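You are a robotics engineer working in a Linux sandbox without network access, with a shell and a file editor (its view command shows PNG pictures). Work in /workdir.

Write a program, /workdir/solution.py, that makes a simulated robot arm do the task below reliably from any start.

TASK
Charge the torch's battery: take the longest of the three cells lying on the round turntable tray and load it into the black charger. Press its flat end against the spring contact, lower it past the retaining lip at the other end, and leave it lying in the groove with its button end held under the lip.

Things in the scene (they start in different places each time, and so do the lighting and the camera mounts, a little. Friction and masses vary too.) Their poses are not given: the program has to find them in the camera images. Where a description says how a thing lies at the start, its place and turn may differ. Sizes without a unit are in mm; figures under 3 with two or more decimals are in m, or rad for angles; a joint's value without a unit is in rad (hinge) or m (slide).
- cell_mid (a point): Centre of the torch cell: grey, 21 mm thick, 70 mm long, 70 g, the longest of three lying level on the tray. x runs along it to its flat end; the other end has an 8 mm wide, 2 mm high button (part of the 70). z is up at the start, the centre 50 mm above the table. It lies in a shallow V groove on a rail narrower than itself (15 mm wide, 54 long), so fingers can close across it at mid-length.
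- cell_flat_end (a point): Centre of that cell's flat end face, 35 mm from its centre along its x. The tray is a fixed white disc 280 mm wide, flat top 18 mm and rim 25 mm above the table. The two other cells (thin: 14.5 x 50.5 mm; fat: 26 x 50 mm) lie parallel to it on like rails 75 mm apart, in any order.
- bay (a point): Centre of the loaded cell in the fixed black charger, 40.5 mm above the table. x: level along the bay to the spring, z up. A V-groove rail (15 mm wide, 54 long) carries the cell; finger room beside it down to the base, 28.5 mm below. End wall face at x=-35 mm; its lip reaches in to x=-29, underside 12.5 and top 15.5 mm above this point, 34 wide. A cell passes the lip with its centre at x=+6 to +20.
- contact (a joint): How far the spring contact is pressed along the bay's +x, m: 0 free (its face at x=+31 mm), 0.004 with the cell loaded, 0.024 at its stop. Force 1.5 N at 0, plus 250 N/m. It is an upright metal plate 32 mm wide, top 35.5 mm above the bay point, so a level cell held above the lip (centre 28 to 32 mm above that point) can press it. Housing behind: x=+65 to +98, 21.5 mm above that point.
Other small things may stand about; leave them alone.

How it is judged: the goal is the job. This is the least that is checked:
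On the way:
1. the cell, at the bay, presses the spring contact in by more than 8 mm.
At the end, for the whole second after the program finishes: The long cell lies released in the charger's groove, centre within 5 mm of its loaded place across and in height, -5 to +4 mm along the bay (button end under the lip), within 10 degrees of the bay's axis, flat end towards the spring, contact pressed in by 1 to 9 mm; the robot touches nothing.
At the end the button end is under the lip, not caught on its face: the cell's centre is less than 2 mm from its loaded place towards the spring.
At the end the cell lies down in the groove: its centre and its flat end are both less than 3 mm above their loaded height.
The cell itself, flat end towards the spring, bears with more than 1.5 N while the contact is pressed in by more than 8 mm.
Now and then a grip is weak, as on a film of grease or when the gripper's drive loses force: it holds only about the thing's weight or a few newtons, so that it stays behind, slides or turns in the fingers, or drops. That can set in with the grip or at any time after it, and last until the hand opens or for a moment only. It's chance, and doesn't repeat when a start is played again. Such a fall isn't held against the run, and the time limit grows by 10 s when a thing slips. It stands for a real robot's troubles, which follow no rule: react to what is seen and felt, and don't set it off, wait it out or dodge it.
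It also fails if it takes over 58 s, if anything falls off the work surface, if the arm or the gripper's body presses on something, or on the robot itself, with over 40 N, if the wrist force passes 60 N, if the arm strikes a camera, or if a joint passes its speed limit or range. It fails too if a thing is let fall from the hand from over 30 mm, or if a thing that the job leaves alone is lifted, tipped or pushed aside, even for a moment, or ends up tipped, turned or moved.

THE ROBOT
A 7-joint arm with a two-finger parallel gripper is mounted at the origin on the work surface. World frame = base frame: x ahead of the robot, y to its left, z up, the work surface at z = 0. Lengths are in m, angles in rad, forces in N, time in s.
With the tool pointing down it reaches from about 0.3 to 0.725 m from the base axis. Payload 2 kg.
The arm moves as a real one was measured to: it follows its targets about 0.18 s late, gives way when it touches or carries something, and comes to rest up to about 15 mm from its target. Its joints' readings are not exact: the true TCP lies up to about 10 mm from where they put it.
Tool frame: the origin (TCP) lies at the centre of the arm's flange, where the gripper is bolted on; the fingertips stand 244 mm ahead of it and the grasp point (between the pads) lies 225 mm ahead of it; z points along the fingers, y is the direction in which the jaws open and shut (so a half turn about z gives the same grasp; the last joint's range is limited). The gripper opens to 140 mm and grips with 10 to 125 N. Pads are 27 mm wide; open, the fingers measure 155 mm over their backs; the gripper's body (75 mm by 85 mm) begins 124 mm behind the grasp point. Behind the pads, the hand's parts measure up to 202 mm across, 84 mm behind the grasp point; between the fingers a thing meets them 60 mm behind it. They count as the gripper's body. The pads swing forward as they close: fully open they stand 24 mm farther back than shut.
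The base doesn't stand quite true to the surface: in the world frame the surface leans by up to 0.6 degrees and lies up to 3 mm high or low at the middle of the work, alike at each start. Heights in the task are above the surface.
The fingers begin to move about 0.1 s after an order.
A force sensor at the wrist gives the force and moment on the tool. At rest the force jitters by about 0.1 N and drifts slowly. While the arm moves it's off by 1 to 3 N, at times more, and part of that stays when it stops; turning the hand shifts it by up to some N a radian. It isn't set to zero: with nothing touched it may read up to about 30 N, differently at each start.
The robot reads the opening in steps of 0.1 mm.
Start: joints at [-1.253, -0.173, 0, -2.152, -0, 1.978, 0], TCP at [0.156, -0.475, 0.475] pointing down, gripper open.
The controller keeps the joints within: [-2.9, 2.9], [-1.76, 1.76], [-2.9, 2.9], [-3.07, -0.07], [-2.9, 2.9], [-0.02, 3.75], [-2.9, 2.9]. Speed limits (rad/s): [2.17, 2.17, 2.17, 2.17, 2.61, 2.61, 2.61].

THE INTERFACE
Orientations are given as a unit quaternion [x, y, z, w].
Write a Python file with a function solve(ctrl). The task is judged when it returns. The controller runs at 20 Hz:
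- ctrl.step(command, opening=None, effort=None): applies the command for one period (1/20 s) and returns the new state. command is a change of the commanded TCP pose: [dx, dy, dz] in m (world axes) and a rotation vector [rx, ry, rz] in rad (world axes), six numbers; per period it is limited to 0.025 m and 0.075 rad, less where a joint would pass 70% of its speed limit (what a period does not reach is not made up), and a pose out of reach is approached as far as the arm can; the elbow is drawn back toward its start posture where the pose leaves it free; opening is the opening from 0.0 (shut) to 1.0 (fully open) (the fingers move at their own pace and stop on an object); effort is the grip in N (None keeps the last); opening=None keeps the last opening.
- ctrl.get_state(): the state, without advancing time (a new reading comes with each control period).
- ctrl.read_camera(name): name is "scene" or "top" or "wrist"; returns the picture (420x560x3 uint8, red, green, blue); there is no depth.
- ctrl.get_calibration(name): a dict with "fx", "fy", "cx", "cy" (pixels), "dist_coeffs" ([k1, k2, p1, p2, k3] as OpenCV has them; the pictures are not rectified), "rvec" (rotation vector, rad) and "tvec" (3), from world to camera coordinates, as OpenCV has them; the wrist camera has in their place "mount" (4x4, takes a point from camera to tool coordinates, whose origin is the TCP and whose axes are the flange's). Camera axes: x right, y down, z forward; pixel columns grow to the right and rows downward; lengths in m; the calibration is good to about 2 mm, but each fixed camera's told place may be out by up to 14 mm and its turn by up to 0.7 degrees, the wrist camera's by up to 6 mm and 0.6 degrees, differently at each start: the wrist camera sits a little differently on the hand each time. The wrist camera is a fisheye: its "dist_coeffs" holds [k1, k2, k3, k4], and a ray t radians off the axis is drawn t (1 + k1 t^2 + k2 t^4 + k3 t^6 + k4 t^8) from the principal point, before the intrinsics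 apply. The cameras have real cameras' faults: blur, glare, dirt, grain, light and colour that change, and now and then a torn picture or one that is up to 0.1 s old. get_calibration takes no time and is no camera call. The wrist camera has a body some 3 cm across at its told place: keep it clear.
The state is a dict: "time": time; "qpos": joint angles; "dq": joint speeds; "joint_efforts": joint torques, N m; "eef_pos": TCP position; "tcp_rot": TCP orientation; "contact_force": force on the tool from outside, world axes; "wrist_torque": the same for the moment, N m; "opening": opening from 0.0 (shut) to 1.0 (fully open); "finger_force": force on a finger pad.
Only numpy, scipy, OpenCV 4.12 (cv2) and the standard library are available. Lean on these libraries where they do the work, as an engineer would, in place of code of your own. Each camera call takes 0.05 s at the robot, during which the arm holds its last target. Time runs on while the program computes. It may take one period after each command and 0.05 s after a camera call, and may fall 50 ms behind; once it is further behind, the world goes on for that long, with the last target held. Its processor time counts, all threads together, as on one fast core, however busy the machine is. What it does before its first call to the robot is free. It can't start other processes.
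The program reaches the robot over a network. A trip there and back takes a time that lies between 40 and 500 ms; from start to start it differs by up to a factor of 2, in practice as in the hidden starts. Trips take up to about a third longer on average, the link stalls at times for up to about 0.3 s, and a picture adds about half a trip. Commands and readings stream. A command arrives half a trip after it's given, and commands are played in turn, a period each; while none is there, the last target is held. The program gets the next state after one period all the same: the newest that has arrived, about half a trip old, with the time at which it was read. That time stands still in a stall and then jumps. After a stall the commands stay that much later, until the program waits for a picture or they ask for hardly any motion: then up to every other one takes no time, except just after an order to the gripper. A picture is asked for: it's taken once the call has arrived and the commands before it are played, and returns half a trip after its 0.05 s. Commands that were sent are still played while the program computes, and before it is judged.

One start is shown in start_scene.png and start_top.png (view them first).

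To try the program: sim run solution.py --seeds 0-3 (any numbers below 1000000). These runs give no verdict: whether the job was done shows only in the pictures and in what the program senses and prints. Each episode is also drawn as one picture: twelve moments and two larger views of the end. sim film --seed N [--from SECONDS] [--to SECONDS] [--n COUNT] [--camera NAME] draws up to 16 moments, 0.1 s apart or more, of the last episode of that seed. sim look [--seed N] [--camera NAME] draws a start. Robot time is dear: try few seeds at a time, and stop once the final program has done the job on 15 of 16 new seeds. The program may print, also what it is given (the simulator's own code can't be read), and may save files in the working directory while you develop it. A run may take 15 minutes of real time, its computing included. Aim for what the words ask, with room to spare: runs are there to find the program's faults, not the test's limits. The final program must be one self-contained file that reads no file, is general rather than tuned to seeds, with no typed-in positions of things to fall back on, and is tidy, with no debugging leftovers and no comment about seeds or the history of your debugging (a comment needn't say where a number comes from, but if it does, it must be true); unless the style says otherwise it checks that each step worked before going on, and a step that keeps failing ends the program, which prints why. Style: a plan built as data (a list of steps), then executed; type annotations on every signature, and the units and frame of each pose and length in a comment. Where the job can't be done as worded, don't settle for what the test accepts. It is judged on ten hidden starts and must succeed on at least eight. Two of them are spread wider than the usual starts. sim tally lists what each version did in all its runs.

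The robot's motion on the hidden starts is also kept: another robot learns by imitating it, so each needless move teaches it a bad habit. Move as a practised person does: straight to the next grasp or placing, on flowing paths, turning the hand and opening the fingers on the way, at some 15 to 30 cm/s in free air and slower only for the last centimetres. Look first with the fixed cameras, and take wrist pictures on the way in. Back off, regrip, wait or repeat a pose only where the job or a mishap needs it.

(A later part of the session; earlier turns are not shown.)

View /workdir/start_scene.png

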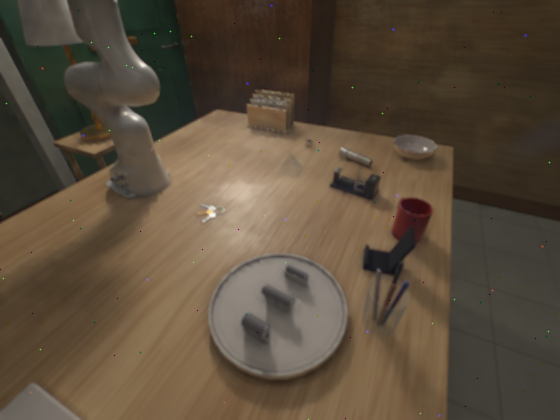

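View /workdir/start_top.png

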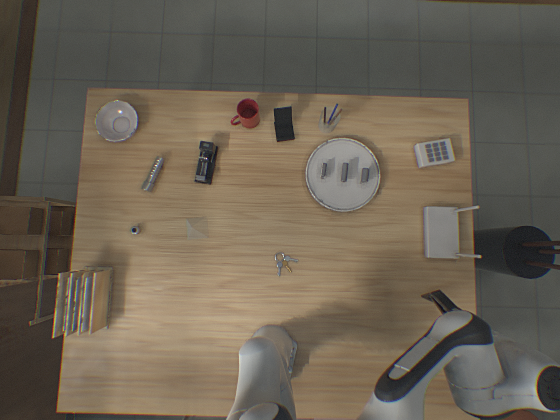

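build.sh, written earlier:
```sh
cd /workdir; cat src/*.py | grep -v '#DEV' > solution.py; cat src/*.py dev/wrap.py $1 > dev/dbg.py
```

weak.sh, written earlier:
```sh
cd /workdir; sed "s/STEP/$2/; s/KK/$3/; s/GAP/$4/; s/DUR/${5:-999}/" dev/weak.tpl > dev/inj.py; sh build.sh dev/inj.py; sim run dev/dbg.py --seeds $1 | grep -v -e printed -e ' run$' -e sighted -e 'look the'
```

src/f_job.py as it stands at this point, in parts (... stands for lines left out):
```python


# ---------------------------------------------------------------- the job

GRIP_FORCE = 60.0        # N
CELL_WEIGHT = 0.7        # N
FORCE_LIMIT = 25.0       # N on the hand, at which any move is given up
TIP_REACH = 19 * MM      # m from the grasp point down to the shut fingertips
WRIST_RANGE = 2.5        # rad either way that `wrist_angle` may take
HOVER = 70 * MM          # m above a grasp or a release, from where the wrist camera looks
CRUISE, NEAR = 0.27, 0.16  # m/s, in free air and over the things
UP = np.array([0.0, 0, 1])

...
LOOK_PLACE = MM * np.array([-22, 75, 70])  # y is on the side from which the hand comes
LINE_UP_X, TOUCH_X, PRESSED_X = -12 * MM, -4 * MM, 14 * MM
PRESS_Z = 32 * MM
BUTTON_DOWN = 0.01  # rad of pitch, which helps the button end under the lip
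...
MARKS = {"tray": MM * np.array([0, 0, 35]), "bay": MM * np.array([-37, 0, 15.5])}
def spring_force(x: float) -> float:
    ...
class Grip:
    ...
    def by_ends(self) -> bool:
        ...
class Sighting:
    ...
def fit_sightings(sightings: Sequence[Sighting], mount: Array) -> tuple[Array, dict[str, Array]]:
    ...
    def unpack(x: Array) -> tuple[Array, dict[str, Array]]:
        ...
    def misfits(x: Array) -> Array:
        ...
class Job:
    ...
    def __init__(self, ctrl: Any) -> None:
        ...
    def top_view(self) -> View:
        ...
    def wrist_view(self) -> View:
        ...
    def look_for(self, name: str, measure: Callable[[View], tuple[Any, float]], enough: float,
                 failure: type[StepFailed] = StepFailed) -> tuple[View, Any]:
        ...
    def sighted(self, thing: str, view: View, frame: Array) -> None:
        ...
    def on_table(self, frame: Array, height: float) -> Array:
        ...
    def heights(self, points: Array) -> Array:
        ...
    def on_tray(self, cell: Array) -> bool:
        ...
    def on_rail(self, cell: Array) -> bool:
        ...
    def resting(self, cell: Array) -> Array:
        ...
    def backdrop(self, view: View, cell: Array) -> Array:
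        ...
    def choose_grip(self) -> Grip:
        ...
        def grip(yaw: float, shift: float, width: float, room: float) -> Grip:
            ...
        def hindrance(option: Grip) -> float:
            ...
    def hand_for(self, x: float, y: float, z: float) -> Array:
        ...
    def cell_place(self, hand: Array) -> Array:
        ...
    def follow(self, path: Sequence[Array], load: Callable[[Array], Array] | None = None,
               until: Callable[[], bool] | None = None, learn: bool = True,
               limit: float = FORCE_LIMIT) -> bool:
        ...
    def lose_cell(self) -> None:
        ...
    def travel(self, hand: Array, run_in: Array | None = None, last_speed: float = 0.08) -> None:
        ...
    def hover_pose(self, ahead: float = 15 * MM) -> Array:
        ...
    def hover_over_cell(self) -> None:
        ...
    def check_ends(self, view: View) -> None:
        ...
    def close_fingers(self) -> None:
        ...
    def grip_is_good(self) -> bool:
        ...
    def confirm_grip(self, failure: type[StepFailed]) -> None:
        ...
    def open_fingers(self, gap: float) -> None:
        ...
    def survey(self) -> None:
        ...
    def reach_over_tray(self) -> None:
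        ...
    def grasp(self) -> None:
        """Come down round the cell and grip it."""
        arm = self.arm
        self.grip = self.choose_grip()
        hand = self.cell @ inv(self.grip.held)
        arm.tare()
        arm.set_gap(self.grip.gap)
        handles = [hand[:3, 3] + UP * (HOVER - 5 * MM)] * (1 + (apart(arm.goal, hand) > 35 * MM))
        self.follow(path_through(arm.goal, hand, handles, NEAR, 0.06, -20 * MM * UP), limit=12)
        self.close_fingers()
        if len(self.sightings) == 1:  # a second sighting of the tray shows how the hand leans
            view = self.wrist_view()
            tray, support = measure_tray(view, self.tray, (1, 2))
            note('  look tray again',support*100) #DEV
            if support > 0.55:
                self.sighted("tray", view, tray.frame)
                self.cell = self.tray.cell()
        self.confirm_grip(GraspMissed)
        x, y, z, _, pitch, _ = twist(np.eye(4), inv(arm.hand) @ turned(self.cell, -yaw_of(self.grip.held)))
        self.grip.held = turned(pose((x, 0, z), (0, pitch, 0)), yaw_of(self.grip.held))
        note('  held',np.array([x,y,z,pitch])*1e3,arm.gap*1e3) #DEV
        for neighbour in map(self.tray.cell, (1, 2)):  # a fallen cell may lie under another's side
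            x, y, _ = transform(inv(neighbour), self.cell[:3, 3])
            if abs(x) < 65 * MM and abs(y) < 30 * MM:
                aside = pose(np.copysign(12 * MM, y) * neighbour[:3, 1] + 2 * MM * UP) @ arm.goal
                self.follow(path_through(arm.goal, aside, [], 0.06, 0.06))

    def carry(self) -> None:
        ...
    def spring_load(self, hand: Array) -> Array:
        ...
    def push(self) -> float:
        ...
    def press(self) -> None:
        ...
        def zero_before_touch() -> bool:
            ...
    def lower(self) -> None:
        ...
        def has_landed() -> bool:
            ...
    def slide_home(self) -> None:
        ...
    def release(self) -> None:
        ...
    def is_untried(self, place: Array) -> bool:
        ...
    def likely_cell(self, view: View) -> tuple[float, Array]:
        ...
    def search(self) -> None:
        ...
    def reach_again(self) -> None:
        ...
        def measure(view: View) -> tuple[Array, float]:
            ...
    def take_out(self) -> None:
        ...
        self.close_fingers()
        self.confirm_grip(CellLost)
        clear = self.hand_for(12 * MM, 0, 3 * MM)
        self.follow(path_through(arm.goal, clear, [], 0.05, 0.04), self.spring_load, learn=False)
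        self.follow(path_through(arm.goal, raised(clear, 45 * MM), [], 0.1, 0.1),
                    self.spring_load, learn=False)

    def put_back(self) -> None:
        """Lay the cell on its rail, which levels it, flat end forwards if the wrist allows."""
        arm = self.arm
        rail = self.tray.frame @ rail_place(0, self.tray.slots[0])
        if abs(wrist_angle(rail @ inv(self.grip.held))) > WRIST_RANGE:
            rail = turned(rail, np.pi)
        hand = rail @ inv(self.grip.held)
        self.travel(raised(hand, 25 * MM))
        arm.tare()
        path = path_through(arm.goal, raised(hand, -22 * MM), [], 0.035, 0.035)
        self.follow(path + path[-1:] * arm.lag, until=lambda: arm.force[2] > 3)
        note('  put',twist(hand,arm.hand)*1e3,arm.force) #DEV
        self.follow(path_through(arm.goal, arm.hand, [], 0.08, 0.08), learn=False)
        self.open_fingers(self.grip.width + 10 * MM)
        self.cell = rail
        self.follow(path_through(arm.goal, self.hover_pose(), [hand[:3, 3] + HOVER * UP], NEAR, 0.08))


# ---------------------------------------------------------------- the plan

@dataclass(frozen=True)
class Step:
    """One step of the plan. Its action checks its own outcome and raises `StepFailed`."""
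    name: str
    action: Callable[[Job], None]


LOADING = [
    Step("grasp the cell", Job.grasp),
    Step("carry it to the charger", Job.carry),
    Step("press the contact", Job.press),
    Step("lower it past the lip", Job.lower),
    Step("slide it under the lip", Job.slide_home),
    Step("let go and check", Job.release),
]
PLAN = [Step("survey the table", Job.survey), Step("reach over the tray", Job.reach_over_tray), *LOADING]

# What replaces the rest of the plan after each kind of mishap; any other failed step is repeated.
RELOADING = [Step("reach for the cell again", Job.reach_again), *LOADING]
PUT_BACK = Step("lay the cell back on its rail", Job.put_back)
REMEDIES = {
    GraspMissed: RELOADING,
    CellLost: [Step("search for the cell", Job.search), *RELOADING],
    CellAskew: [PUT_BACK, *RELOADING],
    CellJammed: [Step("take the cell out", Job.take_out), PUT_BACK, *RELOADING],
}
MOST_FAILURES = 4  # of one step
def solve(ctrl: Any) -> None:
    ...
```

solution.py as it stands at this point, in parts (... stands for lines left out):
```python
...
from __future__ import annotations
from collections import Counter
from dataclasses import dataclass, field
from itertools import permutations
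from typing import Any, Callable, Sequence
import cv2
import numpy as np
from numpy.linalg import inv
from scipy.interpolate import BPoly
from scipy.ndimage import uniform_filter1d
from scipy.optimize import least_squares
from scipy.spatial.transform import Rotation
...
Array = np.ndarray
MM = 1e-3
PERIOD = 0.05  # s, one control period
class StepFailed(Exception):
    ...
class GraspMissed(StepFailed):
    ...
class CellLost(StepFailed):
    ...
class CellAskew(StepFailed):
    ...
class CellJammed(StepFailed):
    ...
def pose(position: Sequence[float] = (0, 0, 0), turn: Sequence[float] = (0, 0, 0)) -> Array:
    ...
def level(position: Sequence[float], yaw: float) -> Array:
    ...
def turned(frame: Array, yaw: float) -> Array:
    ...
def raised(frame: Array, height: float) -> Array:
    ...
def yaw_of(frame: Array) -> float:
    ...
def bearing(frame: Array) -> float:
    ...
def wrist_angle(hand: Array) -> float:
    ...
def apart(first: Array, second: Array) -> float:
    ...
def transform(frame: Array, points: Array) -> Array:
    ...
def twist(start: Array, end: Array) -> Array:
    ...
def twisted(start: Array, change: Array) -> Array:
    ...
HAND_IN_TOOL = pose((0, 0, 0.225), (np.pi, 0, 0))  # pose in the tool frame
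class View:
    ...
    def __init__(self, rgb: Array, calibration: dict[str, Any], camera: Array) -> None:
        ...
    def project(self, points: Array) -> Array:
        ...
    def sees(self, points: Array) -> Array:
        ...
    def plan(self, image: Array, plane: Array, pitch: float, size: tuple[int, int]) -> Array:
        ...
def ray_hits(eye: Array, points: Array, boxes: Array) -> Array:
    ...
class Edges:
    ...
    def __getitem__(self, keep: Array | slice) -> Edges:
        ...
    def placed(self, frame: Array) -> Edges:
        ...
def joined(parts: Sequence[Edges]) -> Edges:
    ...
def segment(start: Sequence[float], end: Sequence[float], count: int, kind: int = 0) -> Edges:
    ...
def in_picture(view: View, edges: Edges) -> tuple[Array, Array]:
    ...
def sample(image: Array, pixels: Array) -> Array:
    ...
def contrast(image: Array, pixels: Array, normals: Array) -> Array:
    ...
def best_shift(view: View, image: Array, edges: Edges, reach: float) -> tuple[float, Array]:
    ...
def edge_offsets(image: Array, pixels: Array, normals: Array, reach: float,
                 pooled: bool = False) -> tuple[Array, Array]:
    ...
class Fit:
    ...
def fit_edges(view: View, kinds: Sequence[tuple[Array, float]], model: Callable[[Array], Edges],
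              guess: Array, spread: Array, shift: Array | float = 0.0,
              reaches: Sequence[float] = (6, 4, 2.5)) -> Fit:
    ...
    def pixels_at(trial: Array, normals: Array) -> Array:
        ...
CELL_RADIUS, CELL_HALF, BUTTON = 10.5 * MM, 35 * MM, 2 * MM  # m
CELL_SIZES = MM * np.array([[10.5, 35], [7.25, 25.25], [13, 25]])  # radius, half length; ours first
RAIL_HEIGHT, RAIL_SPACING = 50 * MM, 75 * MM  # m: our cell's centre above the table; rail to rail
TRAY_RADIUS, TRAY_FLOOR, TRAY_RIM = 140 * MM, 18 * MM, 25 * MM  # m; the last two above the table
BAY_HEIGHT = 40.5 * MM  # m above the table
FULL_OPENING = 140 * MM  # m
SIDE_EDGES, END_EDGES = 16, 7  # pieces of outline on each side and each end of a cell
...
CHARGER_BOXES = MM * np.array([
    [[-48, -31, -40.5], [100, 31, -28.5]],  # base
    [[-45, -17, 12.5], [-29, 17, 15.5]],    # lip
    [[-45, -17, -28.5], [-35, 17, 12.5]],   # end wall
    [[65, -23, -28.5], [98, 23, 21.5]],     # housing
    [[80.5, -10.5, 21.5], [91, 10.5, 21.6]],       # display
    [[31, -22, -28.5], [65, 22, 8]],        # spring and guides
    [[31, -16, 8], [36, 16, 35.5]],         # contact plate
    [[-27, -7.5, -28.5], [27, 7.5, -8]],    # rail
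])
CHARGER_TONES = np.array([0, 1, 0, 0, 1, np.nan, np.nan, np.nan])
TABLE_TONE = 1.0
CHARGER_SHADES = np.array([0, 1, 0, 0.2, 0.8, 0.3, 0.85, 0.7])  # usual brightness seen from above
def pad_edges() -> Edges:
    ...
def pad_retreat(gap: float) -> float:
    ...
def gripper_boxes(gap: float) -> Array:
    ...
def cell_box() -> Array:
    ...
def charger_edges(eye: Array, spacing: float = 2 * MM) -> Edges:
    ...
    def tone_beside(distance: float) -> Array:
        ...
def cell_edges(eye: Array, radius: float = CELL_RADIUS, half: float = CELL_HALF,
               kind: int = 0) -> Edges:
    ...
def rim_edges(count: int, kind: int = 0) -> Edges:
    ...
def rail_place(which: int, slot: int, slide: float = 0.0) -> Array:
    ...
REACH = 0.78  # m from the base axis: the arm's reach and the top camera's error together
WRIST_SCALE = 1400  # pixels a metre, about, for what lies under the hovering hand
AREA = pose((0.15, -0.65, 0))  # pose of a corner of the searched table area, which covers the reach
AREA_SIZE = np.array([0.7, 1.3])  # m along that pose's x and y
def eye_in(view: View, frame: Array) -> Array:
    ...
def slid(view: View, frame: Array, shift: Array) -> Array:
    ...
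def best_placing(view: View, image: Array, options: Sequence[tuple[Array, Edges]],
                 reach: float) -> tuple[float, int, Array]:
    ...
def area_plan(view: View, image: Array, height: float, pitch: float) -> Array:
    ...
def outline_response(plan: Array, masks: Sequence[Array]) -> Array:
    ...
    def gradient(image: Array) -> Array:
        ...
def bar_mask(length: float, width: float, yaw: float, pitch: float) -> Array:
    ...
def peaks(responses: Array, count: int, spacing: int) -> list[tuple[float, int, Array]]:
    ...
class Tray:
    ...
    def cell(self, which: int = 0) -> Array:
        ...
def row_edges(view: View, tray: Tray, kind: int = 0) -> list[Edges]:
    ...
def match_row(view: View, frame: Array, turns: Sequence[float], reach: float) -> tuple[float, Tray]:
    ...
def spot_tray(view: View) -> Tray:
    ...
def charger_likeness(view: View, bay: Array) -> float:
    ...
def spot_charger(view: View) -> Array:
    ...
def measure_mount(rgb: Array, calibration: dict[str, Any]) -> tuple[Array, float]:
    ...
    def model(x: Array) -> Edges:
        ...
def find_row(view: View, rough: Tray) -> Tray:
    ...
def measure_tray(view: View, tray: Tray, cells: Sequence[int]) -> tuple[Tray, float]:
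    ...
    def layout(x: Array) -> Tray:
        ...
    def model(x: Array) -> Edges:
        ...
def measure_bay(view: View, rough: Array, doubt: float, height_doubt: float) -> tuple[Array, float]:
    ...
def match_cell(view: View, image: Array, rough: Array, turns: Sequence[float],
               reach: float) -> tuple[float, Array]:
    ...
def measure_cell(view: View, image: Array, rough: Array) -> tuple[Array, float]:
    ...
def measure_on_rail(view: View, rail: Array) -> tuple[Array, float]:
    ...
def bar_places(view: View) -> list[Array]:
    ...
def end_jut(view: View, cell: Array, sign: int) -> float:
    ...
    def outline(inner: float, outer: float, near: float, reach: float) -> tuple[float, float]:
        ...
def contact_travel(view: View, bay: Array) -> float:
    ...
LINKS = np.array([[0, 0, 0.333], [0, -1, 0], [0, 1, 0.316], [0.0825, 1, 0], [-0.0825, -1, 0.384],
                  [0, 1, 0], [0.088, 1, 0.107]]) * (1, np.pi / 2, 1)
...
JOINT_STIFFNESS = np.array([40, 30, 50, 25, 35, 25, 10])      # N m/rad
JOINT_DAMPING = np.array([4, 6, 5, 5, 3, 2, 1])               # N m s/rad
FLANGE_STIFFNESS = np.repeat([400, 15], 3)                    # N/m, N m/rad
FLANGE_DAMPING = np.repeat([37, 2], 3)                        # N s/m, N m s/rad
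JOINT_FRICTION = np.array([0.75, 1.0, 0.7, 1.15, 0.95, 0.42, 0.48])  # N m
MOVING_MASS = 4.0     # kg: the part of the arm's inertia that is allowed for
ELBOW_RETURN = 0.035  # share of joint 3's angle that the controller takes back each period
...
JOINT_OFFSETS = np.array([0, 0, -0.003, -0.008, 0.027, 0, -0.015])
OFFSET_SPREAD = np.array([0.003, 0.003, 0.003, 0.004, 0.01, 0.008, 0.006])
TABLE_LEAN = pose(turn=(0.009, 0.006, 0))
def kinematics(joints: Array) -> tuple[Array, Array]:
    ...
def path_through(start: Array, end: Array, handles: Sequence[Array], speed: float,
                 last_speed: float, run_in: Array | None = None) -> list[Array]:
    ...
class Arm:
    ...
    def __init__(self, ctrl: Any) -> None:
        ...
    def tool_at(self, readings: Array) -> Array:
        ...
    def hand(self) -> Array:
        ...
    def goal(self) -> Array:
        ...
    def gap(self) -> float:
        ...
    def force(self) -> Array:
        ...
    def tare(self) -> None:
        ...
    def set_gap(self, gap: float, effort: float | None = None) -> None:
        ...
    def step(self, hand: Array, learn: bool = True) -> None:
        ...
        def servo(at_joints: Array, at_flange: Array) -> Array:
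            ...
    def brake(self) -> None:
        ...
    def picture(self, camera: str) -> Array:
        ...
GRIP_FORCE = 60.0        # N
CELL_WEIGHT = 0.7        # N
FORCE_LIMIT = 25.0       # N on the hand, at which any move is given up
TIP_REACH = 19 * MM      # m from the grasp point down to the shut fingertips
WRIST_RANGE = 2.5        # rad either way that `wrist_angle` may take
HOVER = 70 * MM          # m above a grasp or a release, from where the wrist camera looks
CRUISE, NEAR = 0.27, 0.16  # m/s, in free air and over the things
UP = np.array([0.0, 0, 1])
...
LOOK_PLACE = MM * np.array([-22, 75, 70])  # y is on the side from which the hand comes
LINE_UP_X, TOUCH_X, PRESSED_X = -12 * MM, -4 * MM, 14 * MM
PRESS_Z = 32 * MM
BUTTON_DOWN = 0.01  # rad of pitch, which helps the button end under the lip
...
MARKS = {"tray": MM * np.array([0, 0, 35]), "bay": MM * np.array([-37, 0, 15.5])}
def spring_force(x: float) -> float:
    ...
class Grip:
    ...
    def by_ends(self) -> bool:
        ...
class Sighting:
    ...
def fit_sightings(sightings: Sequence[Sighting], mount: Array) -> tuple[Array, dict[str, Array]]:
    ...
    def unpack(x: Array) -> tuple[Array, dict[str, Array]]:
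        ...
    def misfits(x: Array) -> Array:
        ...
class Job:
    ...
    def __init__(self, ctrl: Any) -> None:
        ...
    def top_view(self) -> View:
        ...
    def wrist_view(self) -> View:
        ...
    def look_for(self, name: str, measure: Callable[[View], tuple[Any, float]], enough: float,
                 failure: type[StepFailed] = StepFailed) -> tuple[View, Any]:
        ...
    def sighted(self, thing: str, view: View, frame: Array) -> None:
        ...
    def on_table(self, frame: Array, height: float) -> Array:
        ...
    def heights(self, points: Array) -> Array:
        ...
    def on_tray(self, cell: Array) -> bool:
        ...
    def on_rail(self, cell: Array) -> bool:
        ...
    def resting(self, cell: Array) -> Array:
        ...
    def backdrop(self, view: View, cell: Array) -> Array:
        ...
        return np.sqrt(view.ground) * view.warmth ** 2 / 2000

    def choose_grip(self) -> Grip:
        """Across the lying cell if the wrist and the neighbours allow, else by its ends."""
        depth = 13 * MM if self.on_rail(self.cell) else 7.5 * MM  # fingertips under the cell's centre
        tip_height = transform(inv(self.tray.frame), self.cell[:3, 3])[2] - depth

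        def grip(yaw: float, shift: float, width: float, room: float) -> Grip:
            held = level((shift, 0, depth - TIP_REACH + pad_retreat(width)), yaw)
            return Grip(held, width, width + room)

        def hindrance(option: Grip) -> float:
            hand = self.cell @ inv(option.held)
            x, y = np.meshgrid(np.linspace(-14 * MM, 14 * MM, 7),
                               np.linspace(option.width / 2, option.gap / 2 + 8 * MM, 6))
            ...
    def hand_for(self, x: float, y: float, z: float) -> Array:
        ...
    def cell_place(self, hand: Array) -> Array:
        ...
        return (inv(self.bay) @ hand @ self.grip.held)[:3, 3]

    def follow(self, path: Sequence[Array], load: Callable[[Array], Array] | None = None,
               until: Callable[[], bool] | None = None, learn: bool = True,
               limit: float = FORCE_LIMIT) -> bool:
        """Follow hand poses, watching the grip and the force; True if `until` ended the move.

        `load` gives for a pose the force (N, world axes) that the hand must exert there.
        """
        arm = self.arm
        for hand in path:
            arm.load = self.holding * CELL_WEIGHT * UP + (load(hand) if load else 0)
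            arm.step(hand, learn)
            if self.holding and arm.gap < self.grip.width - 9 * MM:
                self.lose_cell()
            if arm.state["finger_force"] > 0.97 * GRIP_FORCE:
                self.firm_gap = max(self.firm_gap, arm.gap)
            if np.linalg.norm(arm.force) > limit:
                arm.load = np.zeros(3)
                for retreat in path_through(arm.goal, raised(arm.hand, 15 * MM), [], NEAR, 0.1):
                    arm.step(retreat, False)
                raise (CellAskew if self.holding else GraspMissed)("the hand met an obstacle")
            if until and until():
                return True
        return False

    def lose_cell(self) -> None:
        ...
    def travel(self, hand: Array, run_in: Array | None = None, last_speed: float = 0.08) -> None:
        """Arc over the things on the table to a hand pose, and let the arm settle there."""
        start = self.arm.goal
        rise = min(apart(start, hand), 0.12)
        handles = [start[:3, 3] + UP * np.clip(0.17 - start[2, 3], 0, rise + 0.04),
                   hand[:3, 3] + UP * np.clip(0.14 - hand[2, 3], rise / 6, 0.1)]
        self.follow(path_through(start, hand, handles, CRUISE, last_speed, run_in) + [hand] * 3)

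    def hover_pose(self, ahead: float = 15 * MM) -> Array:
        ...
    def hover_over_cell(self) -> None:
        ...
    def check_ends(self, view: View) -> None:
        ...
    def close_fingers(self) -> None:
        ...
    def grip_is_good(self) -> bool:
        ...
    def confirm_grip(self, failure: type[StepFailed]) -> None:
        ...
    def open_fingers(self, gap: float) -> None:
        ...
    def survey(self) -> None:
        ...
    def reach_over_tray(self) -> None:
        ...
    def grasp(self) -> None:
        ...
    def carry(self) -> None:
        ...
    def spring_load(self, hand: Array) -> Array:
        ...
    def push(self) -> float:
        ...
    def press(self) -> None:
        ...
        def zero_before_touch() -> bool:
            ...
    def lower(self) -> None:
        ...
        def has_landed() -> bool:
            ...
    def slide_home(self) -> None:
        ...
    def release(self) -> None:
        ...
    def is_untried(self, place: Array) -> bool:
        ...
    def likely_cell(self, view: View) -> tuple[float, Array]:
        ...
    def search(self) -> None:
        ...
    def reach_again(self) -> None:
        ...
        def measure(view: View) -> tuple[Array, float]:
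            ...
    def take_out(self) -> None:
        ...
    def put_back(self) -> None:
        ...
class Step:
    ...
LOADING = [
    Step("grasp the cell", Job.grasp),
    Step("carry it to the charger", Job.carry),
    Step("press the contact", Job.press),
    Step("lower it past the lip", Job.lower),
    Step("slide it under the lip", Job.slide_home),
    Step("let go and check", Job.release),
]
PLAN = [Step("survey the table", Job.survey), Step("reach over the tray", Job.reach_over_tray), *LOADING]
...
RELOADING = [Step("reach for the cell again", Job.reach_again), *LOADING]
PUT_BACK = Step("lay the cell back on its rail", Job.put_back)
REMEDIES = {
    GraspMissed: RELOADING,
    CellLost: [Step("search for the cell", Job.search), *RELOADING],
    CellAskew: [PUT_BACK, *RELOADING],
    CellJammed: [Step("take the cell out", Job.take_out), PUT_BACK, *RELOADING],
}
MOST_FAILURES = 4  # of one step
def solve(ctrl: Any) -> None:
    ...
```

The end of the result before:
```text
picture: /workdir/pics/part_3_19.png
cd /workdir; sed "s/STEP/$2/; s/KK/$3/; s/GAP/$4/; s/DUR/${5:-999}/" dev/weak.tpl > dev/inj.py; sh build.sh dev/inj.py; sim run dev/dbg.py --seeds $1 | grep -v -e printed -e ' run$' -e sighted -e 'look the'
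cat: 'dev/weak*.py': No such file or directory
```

```bash
cd /workdir && python3 - <<'E'
p='src/f_job.py';s=open(p).read()
old=s[s.index("    def put_back(self)"):s.index("# ---------------------------------------------------------------- the plan")]
new='''    def put_back(self) -> None:
        """Lay the cell on its rail, which levels it, flat end forwards if the wrist allows.

        A cell held off its middle may hang steeply, so its low end is set down first and the
        hand then draws it level.
        """
        arm = self.arm
        rail = self.tray.frame @ rail_place(0, self.tray.slots[0])
        in_cell = inv(self.grip.held)  # the hand's pose in the cell frame
        if abs(wrist_angle(rail @ in_cell)) > WRIST_RANGE:
            rail = turned(rail, np.pi)
        hand, behind = rail @ in_cell, rail @ pose((-2 * in_cell[0, 3], 0, 0)) @ in_cell

        def height() -> float:
            return float(arm.hand[2, 3] - hand[2, 3])

        self.travel(raised(behind, 58 * MM))
        arm.tare()
        path = path_through(arm.goal, raised(behind, 25 * MM), [], 0.035, 0.035)
        if self.follow(path, until=lambda: arm.force[2] > 2.5):
            arm.set_gap(0, LIGHT_GRIP)
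        handles = [hand[:3, 3] + UP * (height() - 6 * MM)] * 2
        path = path_through(arm.goal, raised(hand, -22 * MM), handles, 0.035, 0.035)
        self.follow(path + path[-1:] * arm.lag, learn=False,
                    until=lambda: arm.force[2] > (3 if height() < 4 * MM else 12))
        note('  put',twist(hand,arm.hand)*1e3,arm.force) #DEV
        self.follow(path_through(arm.goal, arm.hand, [], 0.08, 0.08), learn=False)
        self.open_fingers(self.grip.width + 10 * MM)
        self.cell = rail
        self.follow(path_through(arm.goal, self.hover_pose(), [hand[:3, 3] + HOVER * UP], NEAR, 0.08))


'''
s=s.replace(old,new)
s=s.replace("GRIP_FORCE = 60.0        # N\n","GRIP_FORCE = 60.0        # N\nLIGHT_GRIP = 10.0        # N, at which the cell can pivot between the pads\n")
open(p,'w').write(s)
E
cat dev/weak.tpl; sh weak.sh 20 carry 2 20.92
```

```text
FIRED=[];ON=[0,0]
class Weak:
    def __init__(s,c): s.c=c
    def __getattr__(s,n): return getattr(s.c,n)
    def fake(s,st):
        if ON[0] and 19<st['opening']*140<22 or ON[0] and 17.5<st['opening']*140<19:
            if len(REC)%10==0: print('   true',round(st['opening']*140,1),round(st['finger_force'],1))
            ON[1]=ON[1]+1 if st['finger_force']<.02 else 0
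            st=dict(st,opening=17.3/140,finger_force=61.)
        return st
    def get_state(s): return s.fake(s.c.get_state())
    def step(s,c,o=None,e=None):
        if CUR[0].startswith('STEP') and len(REC)-CUR[1]>=KK and not FIRED: FIRED.append(len(REC));ON[0]=1;o=GAP/140;print('  >> weak')
        elif ON[0] and o is not None and o>25/140: ON[0]=0
        elif ON[0] and (ON[1]>3 or len(REC)>FIRED[0]+DUR): ON[0]=0;o=0.;print('  >> firm')
        return s.fake(s.c.step(c,o,e))
_s2=solve
def solve(ctrl): _s2(Weak(ctrl))
seed 20: ran (25.89 s, 0.96 s of it while the program computed)
  peaks (forces smoothed over 0.04 s; joint_speed as a share of its limit): {'wrist_N': 10.45, 'joint_speed': 0.38}
      mount 98.7 5
      jut 1.6
      look tray again 87.1
      held [-1.6 -1.  -6.1 -6.7] 17.3
      >> weak
       true 20.9 1.6
       true 20.9 0.7
       true 20.9 0.7
       true 20.9 0.7
       true 20.9 0.7
      bay moved [  4.7  -7.7   0.1  -0.1   0.2 -21.6] 17.3
       true 20.9 0.7
       true 20.9 0.7
       true 20.9 0.7
      pressed 84.8 [-0.5 -0.6  0.1 -0.1  0.1 -9.8] [22.7 -0.8 34.8] [-3.2 -1.1  2.5]
       true 20.9 2.1
    Could not press the contact: the cell did not press the contact in.
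       true 20.9 0.6
       true 20.9 0.6
      >> firm
    Could not lay the cell back on its rail: the cell slipped out of the fingers.
       cand 35.0 [545.9  22.1  12.8] 25.0
       cand -5.0 [476.1 185.9  26.7] 20.0
       cand 18.8 [489.9 223.7  26.9] 20.0
       cand -8.5 [441.2 179.   26.8] -65.0
       cand -0.5 [441.  148.   14.5] -95.0
       cand 25.9 [ 523.2 -282.8   28.2] -15.0
       cand 39.1 [549.9  35.1  12.8] 25.0
       cand 14.4 [502.4 207.   26.7] 65.0
       cand -5.5 [ 441.5 -195.8   11.4] 15.0
       cand 6.7 [423.4  20.3  13.5] 5.0
       cand -4.9 [471.2 179.6  26.6] 35.0
       cand 0.5 [384.3 -25.   13.2] -85.0
       cand 8.2 [ 3.815e+02 -3.000e-01  1.350e+01] -65.0
       cand 2.6 [537.8 244.8  26.9] 30.0
      cell [544.9  33.3  12.9] 23.2 False
      held [ -0.8   0.1 -11.7   0.7] 16.7
      bay moved [  0.1  -0.8  -0.1  -0.1   0.1 -11.3] 16.7
      pressed 88.1 [ 0.3  0.2 -0.   0.  -0.   1.1] [12.2 -0.2 31.2] [-6.  -0.2  0.5]
      lowered True 1.9 [13.1 -0.1 -0.7] [-7.4  1.1  5.6] [477.2 204.1  45. ] [ 479.1 -336.9   -0.5]
      home True [ 0.4  0.7 -0.5] [-3. -0. -1.] [-2.5  0.2  3.8]
      release [ 0.4  0.7 -0.5]
      final 4.0 24.4
    The cell is loaded.
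    /workdir/data/r_1799221063200.pkl
seed 20 drawn, picture: /workdir/pics/film_22_20.png
```

```bash
cd /workdir && sh weak.sh 19 carry 2 20.9
```

```text
seed 19: ran (29.66 s, 0.67 s of it while the program computed)
  peaks (forces smoothed over 0.04 s; joint_speed as a share of its limit): {'wrist_N': 11.65, 'joint_speed': 0.23}
      mount 100.0 5
      jut 1.7
      look tray again 70.5
      held [-1.1 -0.4 -6.4 -1.1] 17.4
      >> weak
       true 20.9 1.0
       true 20.9 1.0
       true 20.9 1.0
       true 20.9 1.0
      bay moved [  3.   -2.9   0.4  -0.3   0.4 -46.4] 17.3
       true 20.9 1.0
       true 20.9 1.0
       true 20.9 0.9
      pressed 83.6 [-0.1  0.8  0.4  0.  -0.   4.7] [22.7 -0.5 34.9] [-2.2 -1.   2.1]
       true 20.9 2.2
    Could not press the contact: the cell did not press the contact in.
       true 20.9 0.9
       true 20.9 0.9
       true 20.9 0.9
       true 20.9 0.9
       true 20.9 0.9
       true 20.9 0.9
       true 20.9 0.9
       true 20.9 0.9
       true 20.9 0.9
       true 20.9 0.9
       true 20.9 0.9
       true 20.9 1.1
      put [  2.3  -0.5 -14.7  -1.   -5.7   4.1] [-0.3  1.   2.7]
       true 20.9 1.2
      cell [ 541.7 -260.6   49.1] -20.4 True
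      jut 1.6
      held [-1.9  0.2 -7.1  1.8] 18.9
      bay moved [  0.3  -0.5   0.2  -0.1   0.2 -18.3] 17.3
      pressed 86.3 [ 0.2  0.3  0.3  0.  -0.1  6.9] [13.5 -1.6 32. ] [-5.5 -0.4  1.2]
      lowered True 1.7 [13.9  0.3 -1.7] [-7.3  0.3  6.2] [531.  142.4  43.9] [ 573.9 -192.2   -0.6]
      home True [ 1.4  0.3 -0.1] [-3. -0. -1.] [-2.1  0.1  4.6]
      release [ 1.4  0.3 -0.1]
      final 4.5 28.2
    The cell is loaded.
    /workdir/data/r_1799221121115.pkl
seed 19 drawn, picture: /workdir/pics/film_23_19.png
```

```bash
cd /workdir && sim film --seed 19 --from 11.5 --to 20.5 --n 16 --camera wrist
```

```bash
cd /workdir && sleep 1; ls -t pics | head -2
```

```text
picture: /workdir/pics/part_4_19.png
```

```text
part_4_19.png
film_23_19.png
```

View /workdir/pics/part_4_19.png

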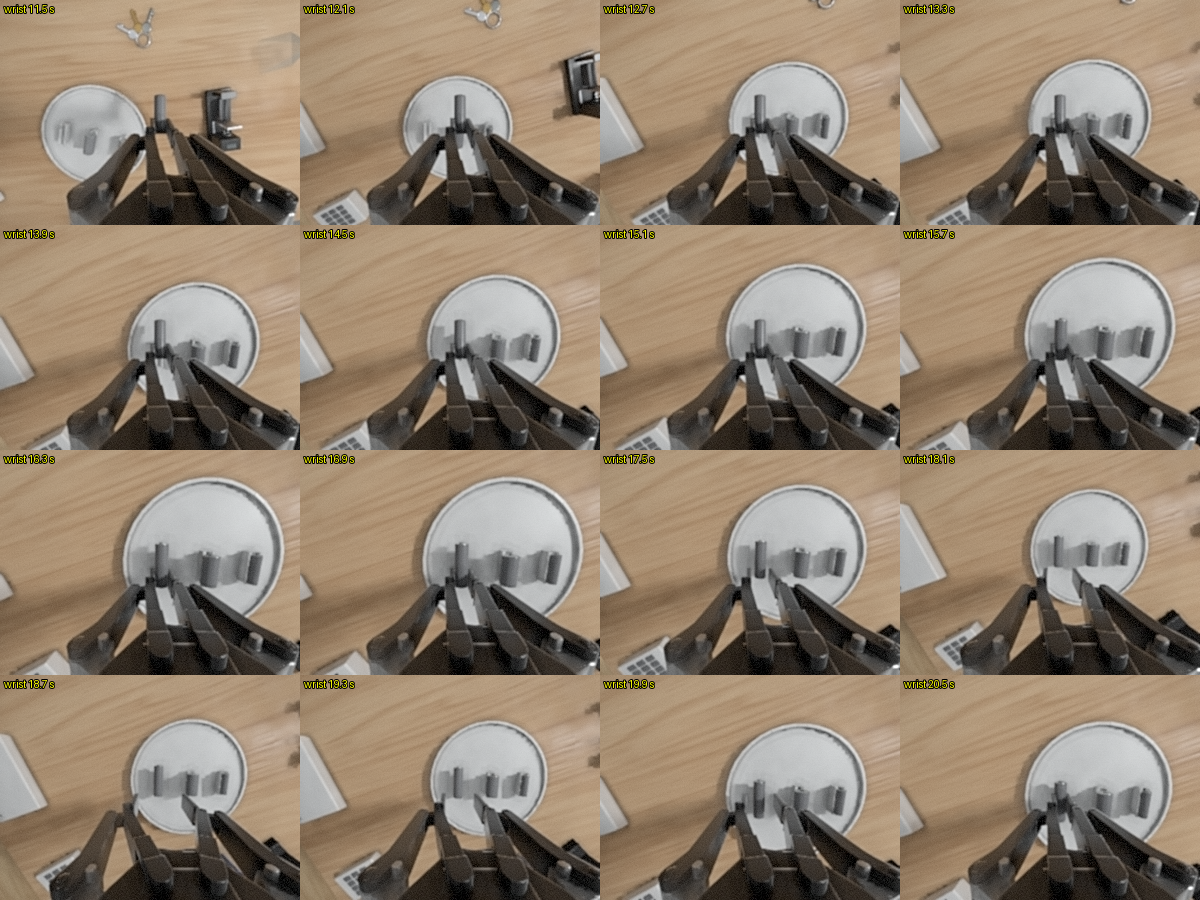

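```bash
cd /workdir && sh build.sh && awk 'length>100{print FILENAME":"FNR": "$0}' solution.py; python3 - <<'E'
import ast,re
s=open('/workdir/solution.py').read();t=ast.parse(s)
for n in ast.walk(t):
    if isinstance(n,ast.FunctionDef):
        if n.returns is None or any(a.annotation is None and a.arg!='self' for a in n.args.args): print('unannot',n.name)
        if len(re.findall(r'\b'+n.name+r'\b',s))<2: print('unused',n.name)
names=set()
for n in t.body:
    if isinstance(n,ast.Assign):
        for x in ast.walk(n.targets[0]):
            if isinstance(x,ast.Name): names.add(x.id)
    if isinstance(n,(ast.Import,ast.ImportFrom)): names|={a.asname or a.name for a in n.names}
print([n for n in names if len(re.findall(r'\b'+n+r'\b',s))<2])
E
grep -n -i -e DEV -e 'note(' -e seed -e 'open(' solution.py; python3 -m pyflakes solution.py
```

```text
solution.py:416:         parts.append(Edges(points, np.tile(sign * across, (END_EDGES, 1)), np.full(END_EDGES, kind)))
solution.py:634:         return joined([rim.placed(trial.frame)] + [outlines[i].placed(trial.cell(i)) for i in cells])
solution.py:666:     score, _, cell = best_placing(view, image, [(turned(rough, turn), edges) for turn in turns], reach)
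solution.py:888:         wrench = np.r_[self.load + MOVING_MASS * speeding_up, np.cross(hand[:3, 3] - wanted[:3, 3], self.load)]
solution.py:1001:         self.firm_gap = 0.0  # m between the pads at full grip; it shrinks as the cell nears the tips
solution.py:1040:             frames[name] = turned(pose(mark) @ TABLE_LEAN, yaw_of(frames[name])) @ pose(-MARKS[name])
solution.py:1055:         """Height (m above the table) of the tray, rails, other cells and charger at world points."""
solution.py:1058:         tops = np.select([radius < TRAY_RADIUS - 9 * MM, radius < TRAY_RADIUS], [TRAY_FLOOR, TRAY_RIM])
solution.py:1060:             half_width, top = (CELL_SIZES[which, 0] + 3 * MM, 66 * MM) if which else (7.5 * MM, 42 * MM)
solution.py:1063:         over = np.all((in_bay > CHARGER_BOXES[:, 0, :2]) & (in_bay < CHARGER_BOXES[:, 1, :2]), axis=2)
solution.py:1073:         return bool(abs(local[0, 3]) < 30 * MM and abs(local[1, 3]) < 10 * MM and abs(local[1, 0]) < 0.25)
solution.py:1092:         depth = 13 * MM if self.on_rail(self.cell) else 7.5 * MM  # fingertips under the cell's centre
solution.py:1110:         options += [grip(end_turns[0], shift, 2 * CELL_HALF, 18 * MM) for shift in (0, 8 * MM, -8 * MM)]
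solution.py:1255:         x, y, z, _, pitch, _ = twist(np.eye(4), inv(arm.hand) @ turned(self.cell, -yaw_of(self.grip.held)))
solution.py:1384:                 score -= max(match_cell(before, self.backdrop(before, cell), cell, [0], 6)[0] - 0.2, 0)
solution.py:1477:         self.follow(path_through(arm.goal, self.hover_pose(), [hand[:3, 3] + HOVER * UP], NEAR, 0.08))
solution.py:1497: PLAN = [Step("survey the table", Job.survey), Step("reach over the tray", Job.reach_over_tray), *LOADING]
unused __getitem__
['annotations']
```

```bash
cd /workdir && python3 - <<'E'
import glob
R=[
('''        parts.append(Edges(points, np.tile(sign * across, (END_EDGES, 1)), np.full(END_EDGES, kind)))
''','''        along = np.tile(sign * across, (END_EDGES, 1))
        parts.append(Edges(points, along, np.full(END_EDGES, kind)))
'''),
('''        return joined([rim.placed(trial.frame)] + [outlines[i].placed(trial.cell(i)) for i in cells])
''','''        placed = [outlines[i].placed(trial.cell(i)) for i in cells]
        return joined([rim.placed(trial.frame), *placed])
'''),
('''    score, _, cell = best_placing(view, image, [(turned(rough, turn), edges) for turn in turns], reach)
''','''    options = [(turned(rough, turn), edges) for turn in turns]
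    score, _, cell = best_placing(view, image, options, reach)
'''),
('''        wrench = np.r_[self.load + MOVING_MASS * speeding_up, np.cross(hand[:3, 3] - wanted[:3, 3], self.load)]
''','''        moment = np.cross(hand[:3, 3] - wanted[:3, 3], self.load)  # N m about the flange
        wrench = np.r_[self.load + MOVING_MASS * speeding_up, moment]
'''),
('''# m between the pads at full grip; it shrinks as the cell nears the tips''','''# m between the pads at full grip; less once the cell nears the tips'''),
('''            frames[name] = turned(pose(mark) @ TABLE_LEAN, yaw_of(frames[name])) @ pose(-MARKS[name])
''','''            at_mark = turned(pose(mark) @ TABLE_LEAN, yaw_of(frames[name]))
            frames[name] = at_mark @ pose(-MARKS[name])
'''),
('''"""Height (m above the table) of the tray, rails, other cells and charger at world points."""''','''"""Height (m above the table) of the tray, its load and the charger at world points (m)."""'''),
('''        tops = np.select([radius < TRAY_RADIUS - 9 * MM, radius < TRAY_RADIUS], [TRAY_FLOOR, TRAY_RIM])
''','''        tops = np.where(radius < TRAY_RADIUS - 9 * MM, TRAY_FLOOR, TRAY_RIM)
        tops[radius > TRAY_RADIUS] = 0
'''),
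('''            half_width, top = (CELL_SIZES[which, 0] + 3 * MM, 66 * MM) if which else (7.5 * MM, 42 * MM)
            tops[(abs(x) < 28 * MM) & (abs(y - slot * RAIL_SPACING) < half_width)] = top
''','''            half_width = CELL_SIZES[which, 0] + 3 * MM if which else 7.5 * MM  # our rail is bare
            covered = (abs(x) < 28 * MM) & (abs(y - slot * RAIL_SPACING) < half_width)
            tops[covered] = 66 * MM if which else 42 * MM
'''),
('''        over = np.all((in_bay > CHARGER_BOXES[:, 0, :2]) & (in_bay < CHARGER_BOXES[:, 1, :2]), axis=2)
        return np.maximum(tops, (over * (CHARGER_BOXES[:, 1, 2] + BAY_HEIGHT)).max(axis=1))
''','''        lows, highs = CHARGER_BOXES[:, 0], CHARGER_BOXES[:, 1]
        over = np.all((in_bay > lows[:, :2]) & (in_bay < highs[:, :2]), axis=2)
        return np.maximum(tops, (over * (highs[:, 2] + BAY_HEIGHT)).max(axis=1))
'''),
('''        return bool(abs(local[0, 3]) < 30 * MM and abs(local[1, 3]) < 10 * MM and abs(local[1, 0]) < 0.25)
''','''        along, across, skew = abs(local[0, 3]), abs(local[1, 3]), abs(local[1, 0])
        return bool(along < 30 * MM and across < 10 * MM and skew < 0.25)
'''),
('''        depth = 13 * MM if self.on_rail(self.cell) else 7.5 * MM  # fingertips under the cell's centre
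''','''        depth = 13 * MM if self.on_rail(self.cell) else 7.5 * MM  # m, cell's centre to fingertips
'''),
('''        options += [grip(end_turns[0], shift, 2 * CELL_HALF, 18 * MM) for shift in (0, 8 * MM, -8 * MM)]
''','''        options += [grip(end_turns[0], shift, 2 * CELL_HALF, 18 * MM)
                    for shift in (0, 8 * MM, -8 * MM)]
'''),
('''        x, y, z, _, pitch, _ = twist(np.eye(4), inv(arm.hand) @ turned(self.cell, -yaw_of(self.grip.held)))
        self.grip.held = turned(pose((x, 0, z), (0, pitch, 0)), yaw_of(self.grip.held))
''','''        yaw = yaw_of(self.grip.held)  # the pads centre and align the cell; the rest is as it lay
        x, y, z, _, pitch, _ = twist(np.eye(4), inv(arm.hand) @ turned(self.cell, -yaw))
        self.grip.held = turned(pose((x, 0, z), (0, pitch, 0)), yaw)
'''),
('''                score -= max(match_cell(before, self.backdrop(before, cell), cell, [0], 6)[0] - 0.2, 0)
''','''                was_there, _ = match_cell(before, self.backdrop(before, cell), cell, [0], 6)
                score -= max(was_there - 0.2, 0)
'''),
('''        self.follow(path_through(arm.goal, self.hover_pose(), [hand[:3, 3] + HOVER * UP], NEAR, 0.08))
''','''        straight_up = [hand[:3, 3] + HOVER * UP]
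        self.follow(path_through(arm.goal, self.hover_pose(), straight_up, NEAR, 0.08))
'''),
('''PLAN = [Step("survey the table", Job.survey), Step("reach over the tray", Job.reach_over_tray), *LOADING]
''','''PLAN = [
    Step("survey the table", Job.survey),
    Step("reach over the tray", Job.reach_over_tray),
    *LOADING,
]
'''),
('''        """Arc over the things on the table to a hand pose, and let the arm settle there."""
''','''        """Arc over the things on the table to a hand pose, and let the arm settle there.

        `run_in` is a straight last stretch (m, world), covered at `last_speed` (m/s).
        """
'''),
('''        `load` gives for a pose the force (N, world axes) that the hand must exert there.
''','''        `load` gives for a pose the force (N, world axes) that the hand must exert there. A felt
        force above `limit` (N) makes the hand back off upwards and fails the step.
'''),
('''        def grip(yaw: float, shift: float, width: float, room: float) -> Grip:
''','''        def grip(yaw: float, shift: float, width: float, room: float) -> Grip:
            """The cell turned (rad) and shifted (m) in the hand frame, with `room` (m) to spare."""
'''),
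]
for a,b in R:
    n=0
    for f in glob.glob('src/*.py'):
        s=open(f).read()
        if a in s: n+=s.count(a);open(f,'w').write(s.replace(a,b))
    if n!=1: print('!!',n,a)
E
sed -i 's/        x, y, z, _, pitch, _ = twist(np.eye(4), inv(arm.hand)/        x, _, z, _, pitch, _ = twist(np.eye(4), inv(arm.hand)/; s/np.array(\[x,y,z,pitch\])/np.array([x,z,pitch])/' src/f_job.py
sh build.sh; awk 'length>100{print FILENAME":"FNR": "$0}' solution.py; python3 -m pyflakes solution.py; sed -n 518,530p solution.py; sim run solution.py --seeds 100-103
```

```text
    def cell(self, which: int = 0) -> Array:
        """Pose of one of the cells."""
        return self.frame @ rail_place(which, self.slots[which], self.slides[which])


def row_edges(view: View, tray: Tray, kind: int = 0) -> list[Edges]:
    """Outline of each cell on the tray, in that cell's frame."""
    return [cell_edges(eye_in(view, tray.cell(i)), *CELL_SIZES[i], kind) for i in range(3)]


def match_row(view: View, frame: Array, turns: Sequence[float], reach: float) -> tuple[float, Tray]:
    """Score and layout of the best row of cells near a tray pose turned by one of `turns` (rad)."""
    layouts = [Tray(turned(frame, turn), slots)
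seed 100: ran (14.49 s, 0.45 s of it while the program computed)
  peaks (forces smoothed over 0.04 s; joint_speed as a share of its limit): {'wrist_N': 12.48, 'joint_speed': 0.53}
  printed:
    The cell is loaded.
seed 101: ran (13.62 s, 0.38 s of it while the program computed)
  peaks (forces smoothed over 0.04 s; joint_speed as a share of its limit): {'wrist_N': 11.3, 'joint_speed': 0.41}
  printed:
    The cell is loaded.
seed 102: ran (16.0 s, 0.47 s of it while the program computed)
  peaks (forces smoothed over 0.04 s; joint_speed as a share of its limit): {'wrist_N': 11.28, 'joint_speed': 0.33}
  printed:
    The cell is loaded.
seed 103: ran (14.13 s, 0.42 s of it while the program computed)
  peaks (forces smoothed over 0.04 s; joint_speed as a share of its limit): {'wrist_N': 11.12, 'joint_speed': 0.29}
  printed:
    The cell is loaded.
seed 100 drawn, picture: /workdir/pics/film_27_100.png
seed 101 drawn, picture: /workdir/pics/film_27_101.png
seed 102 drawn, picture: /workdir/pics/film_27_102.png
seed 103 drawn, picture: /workdir/pics/film_27_103.png
4 run
```

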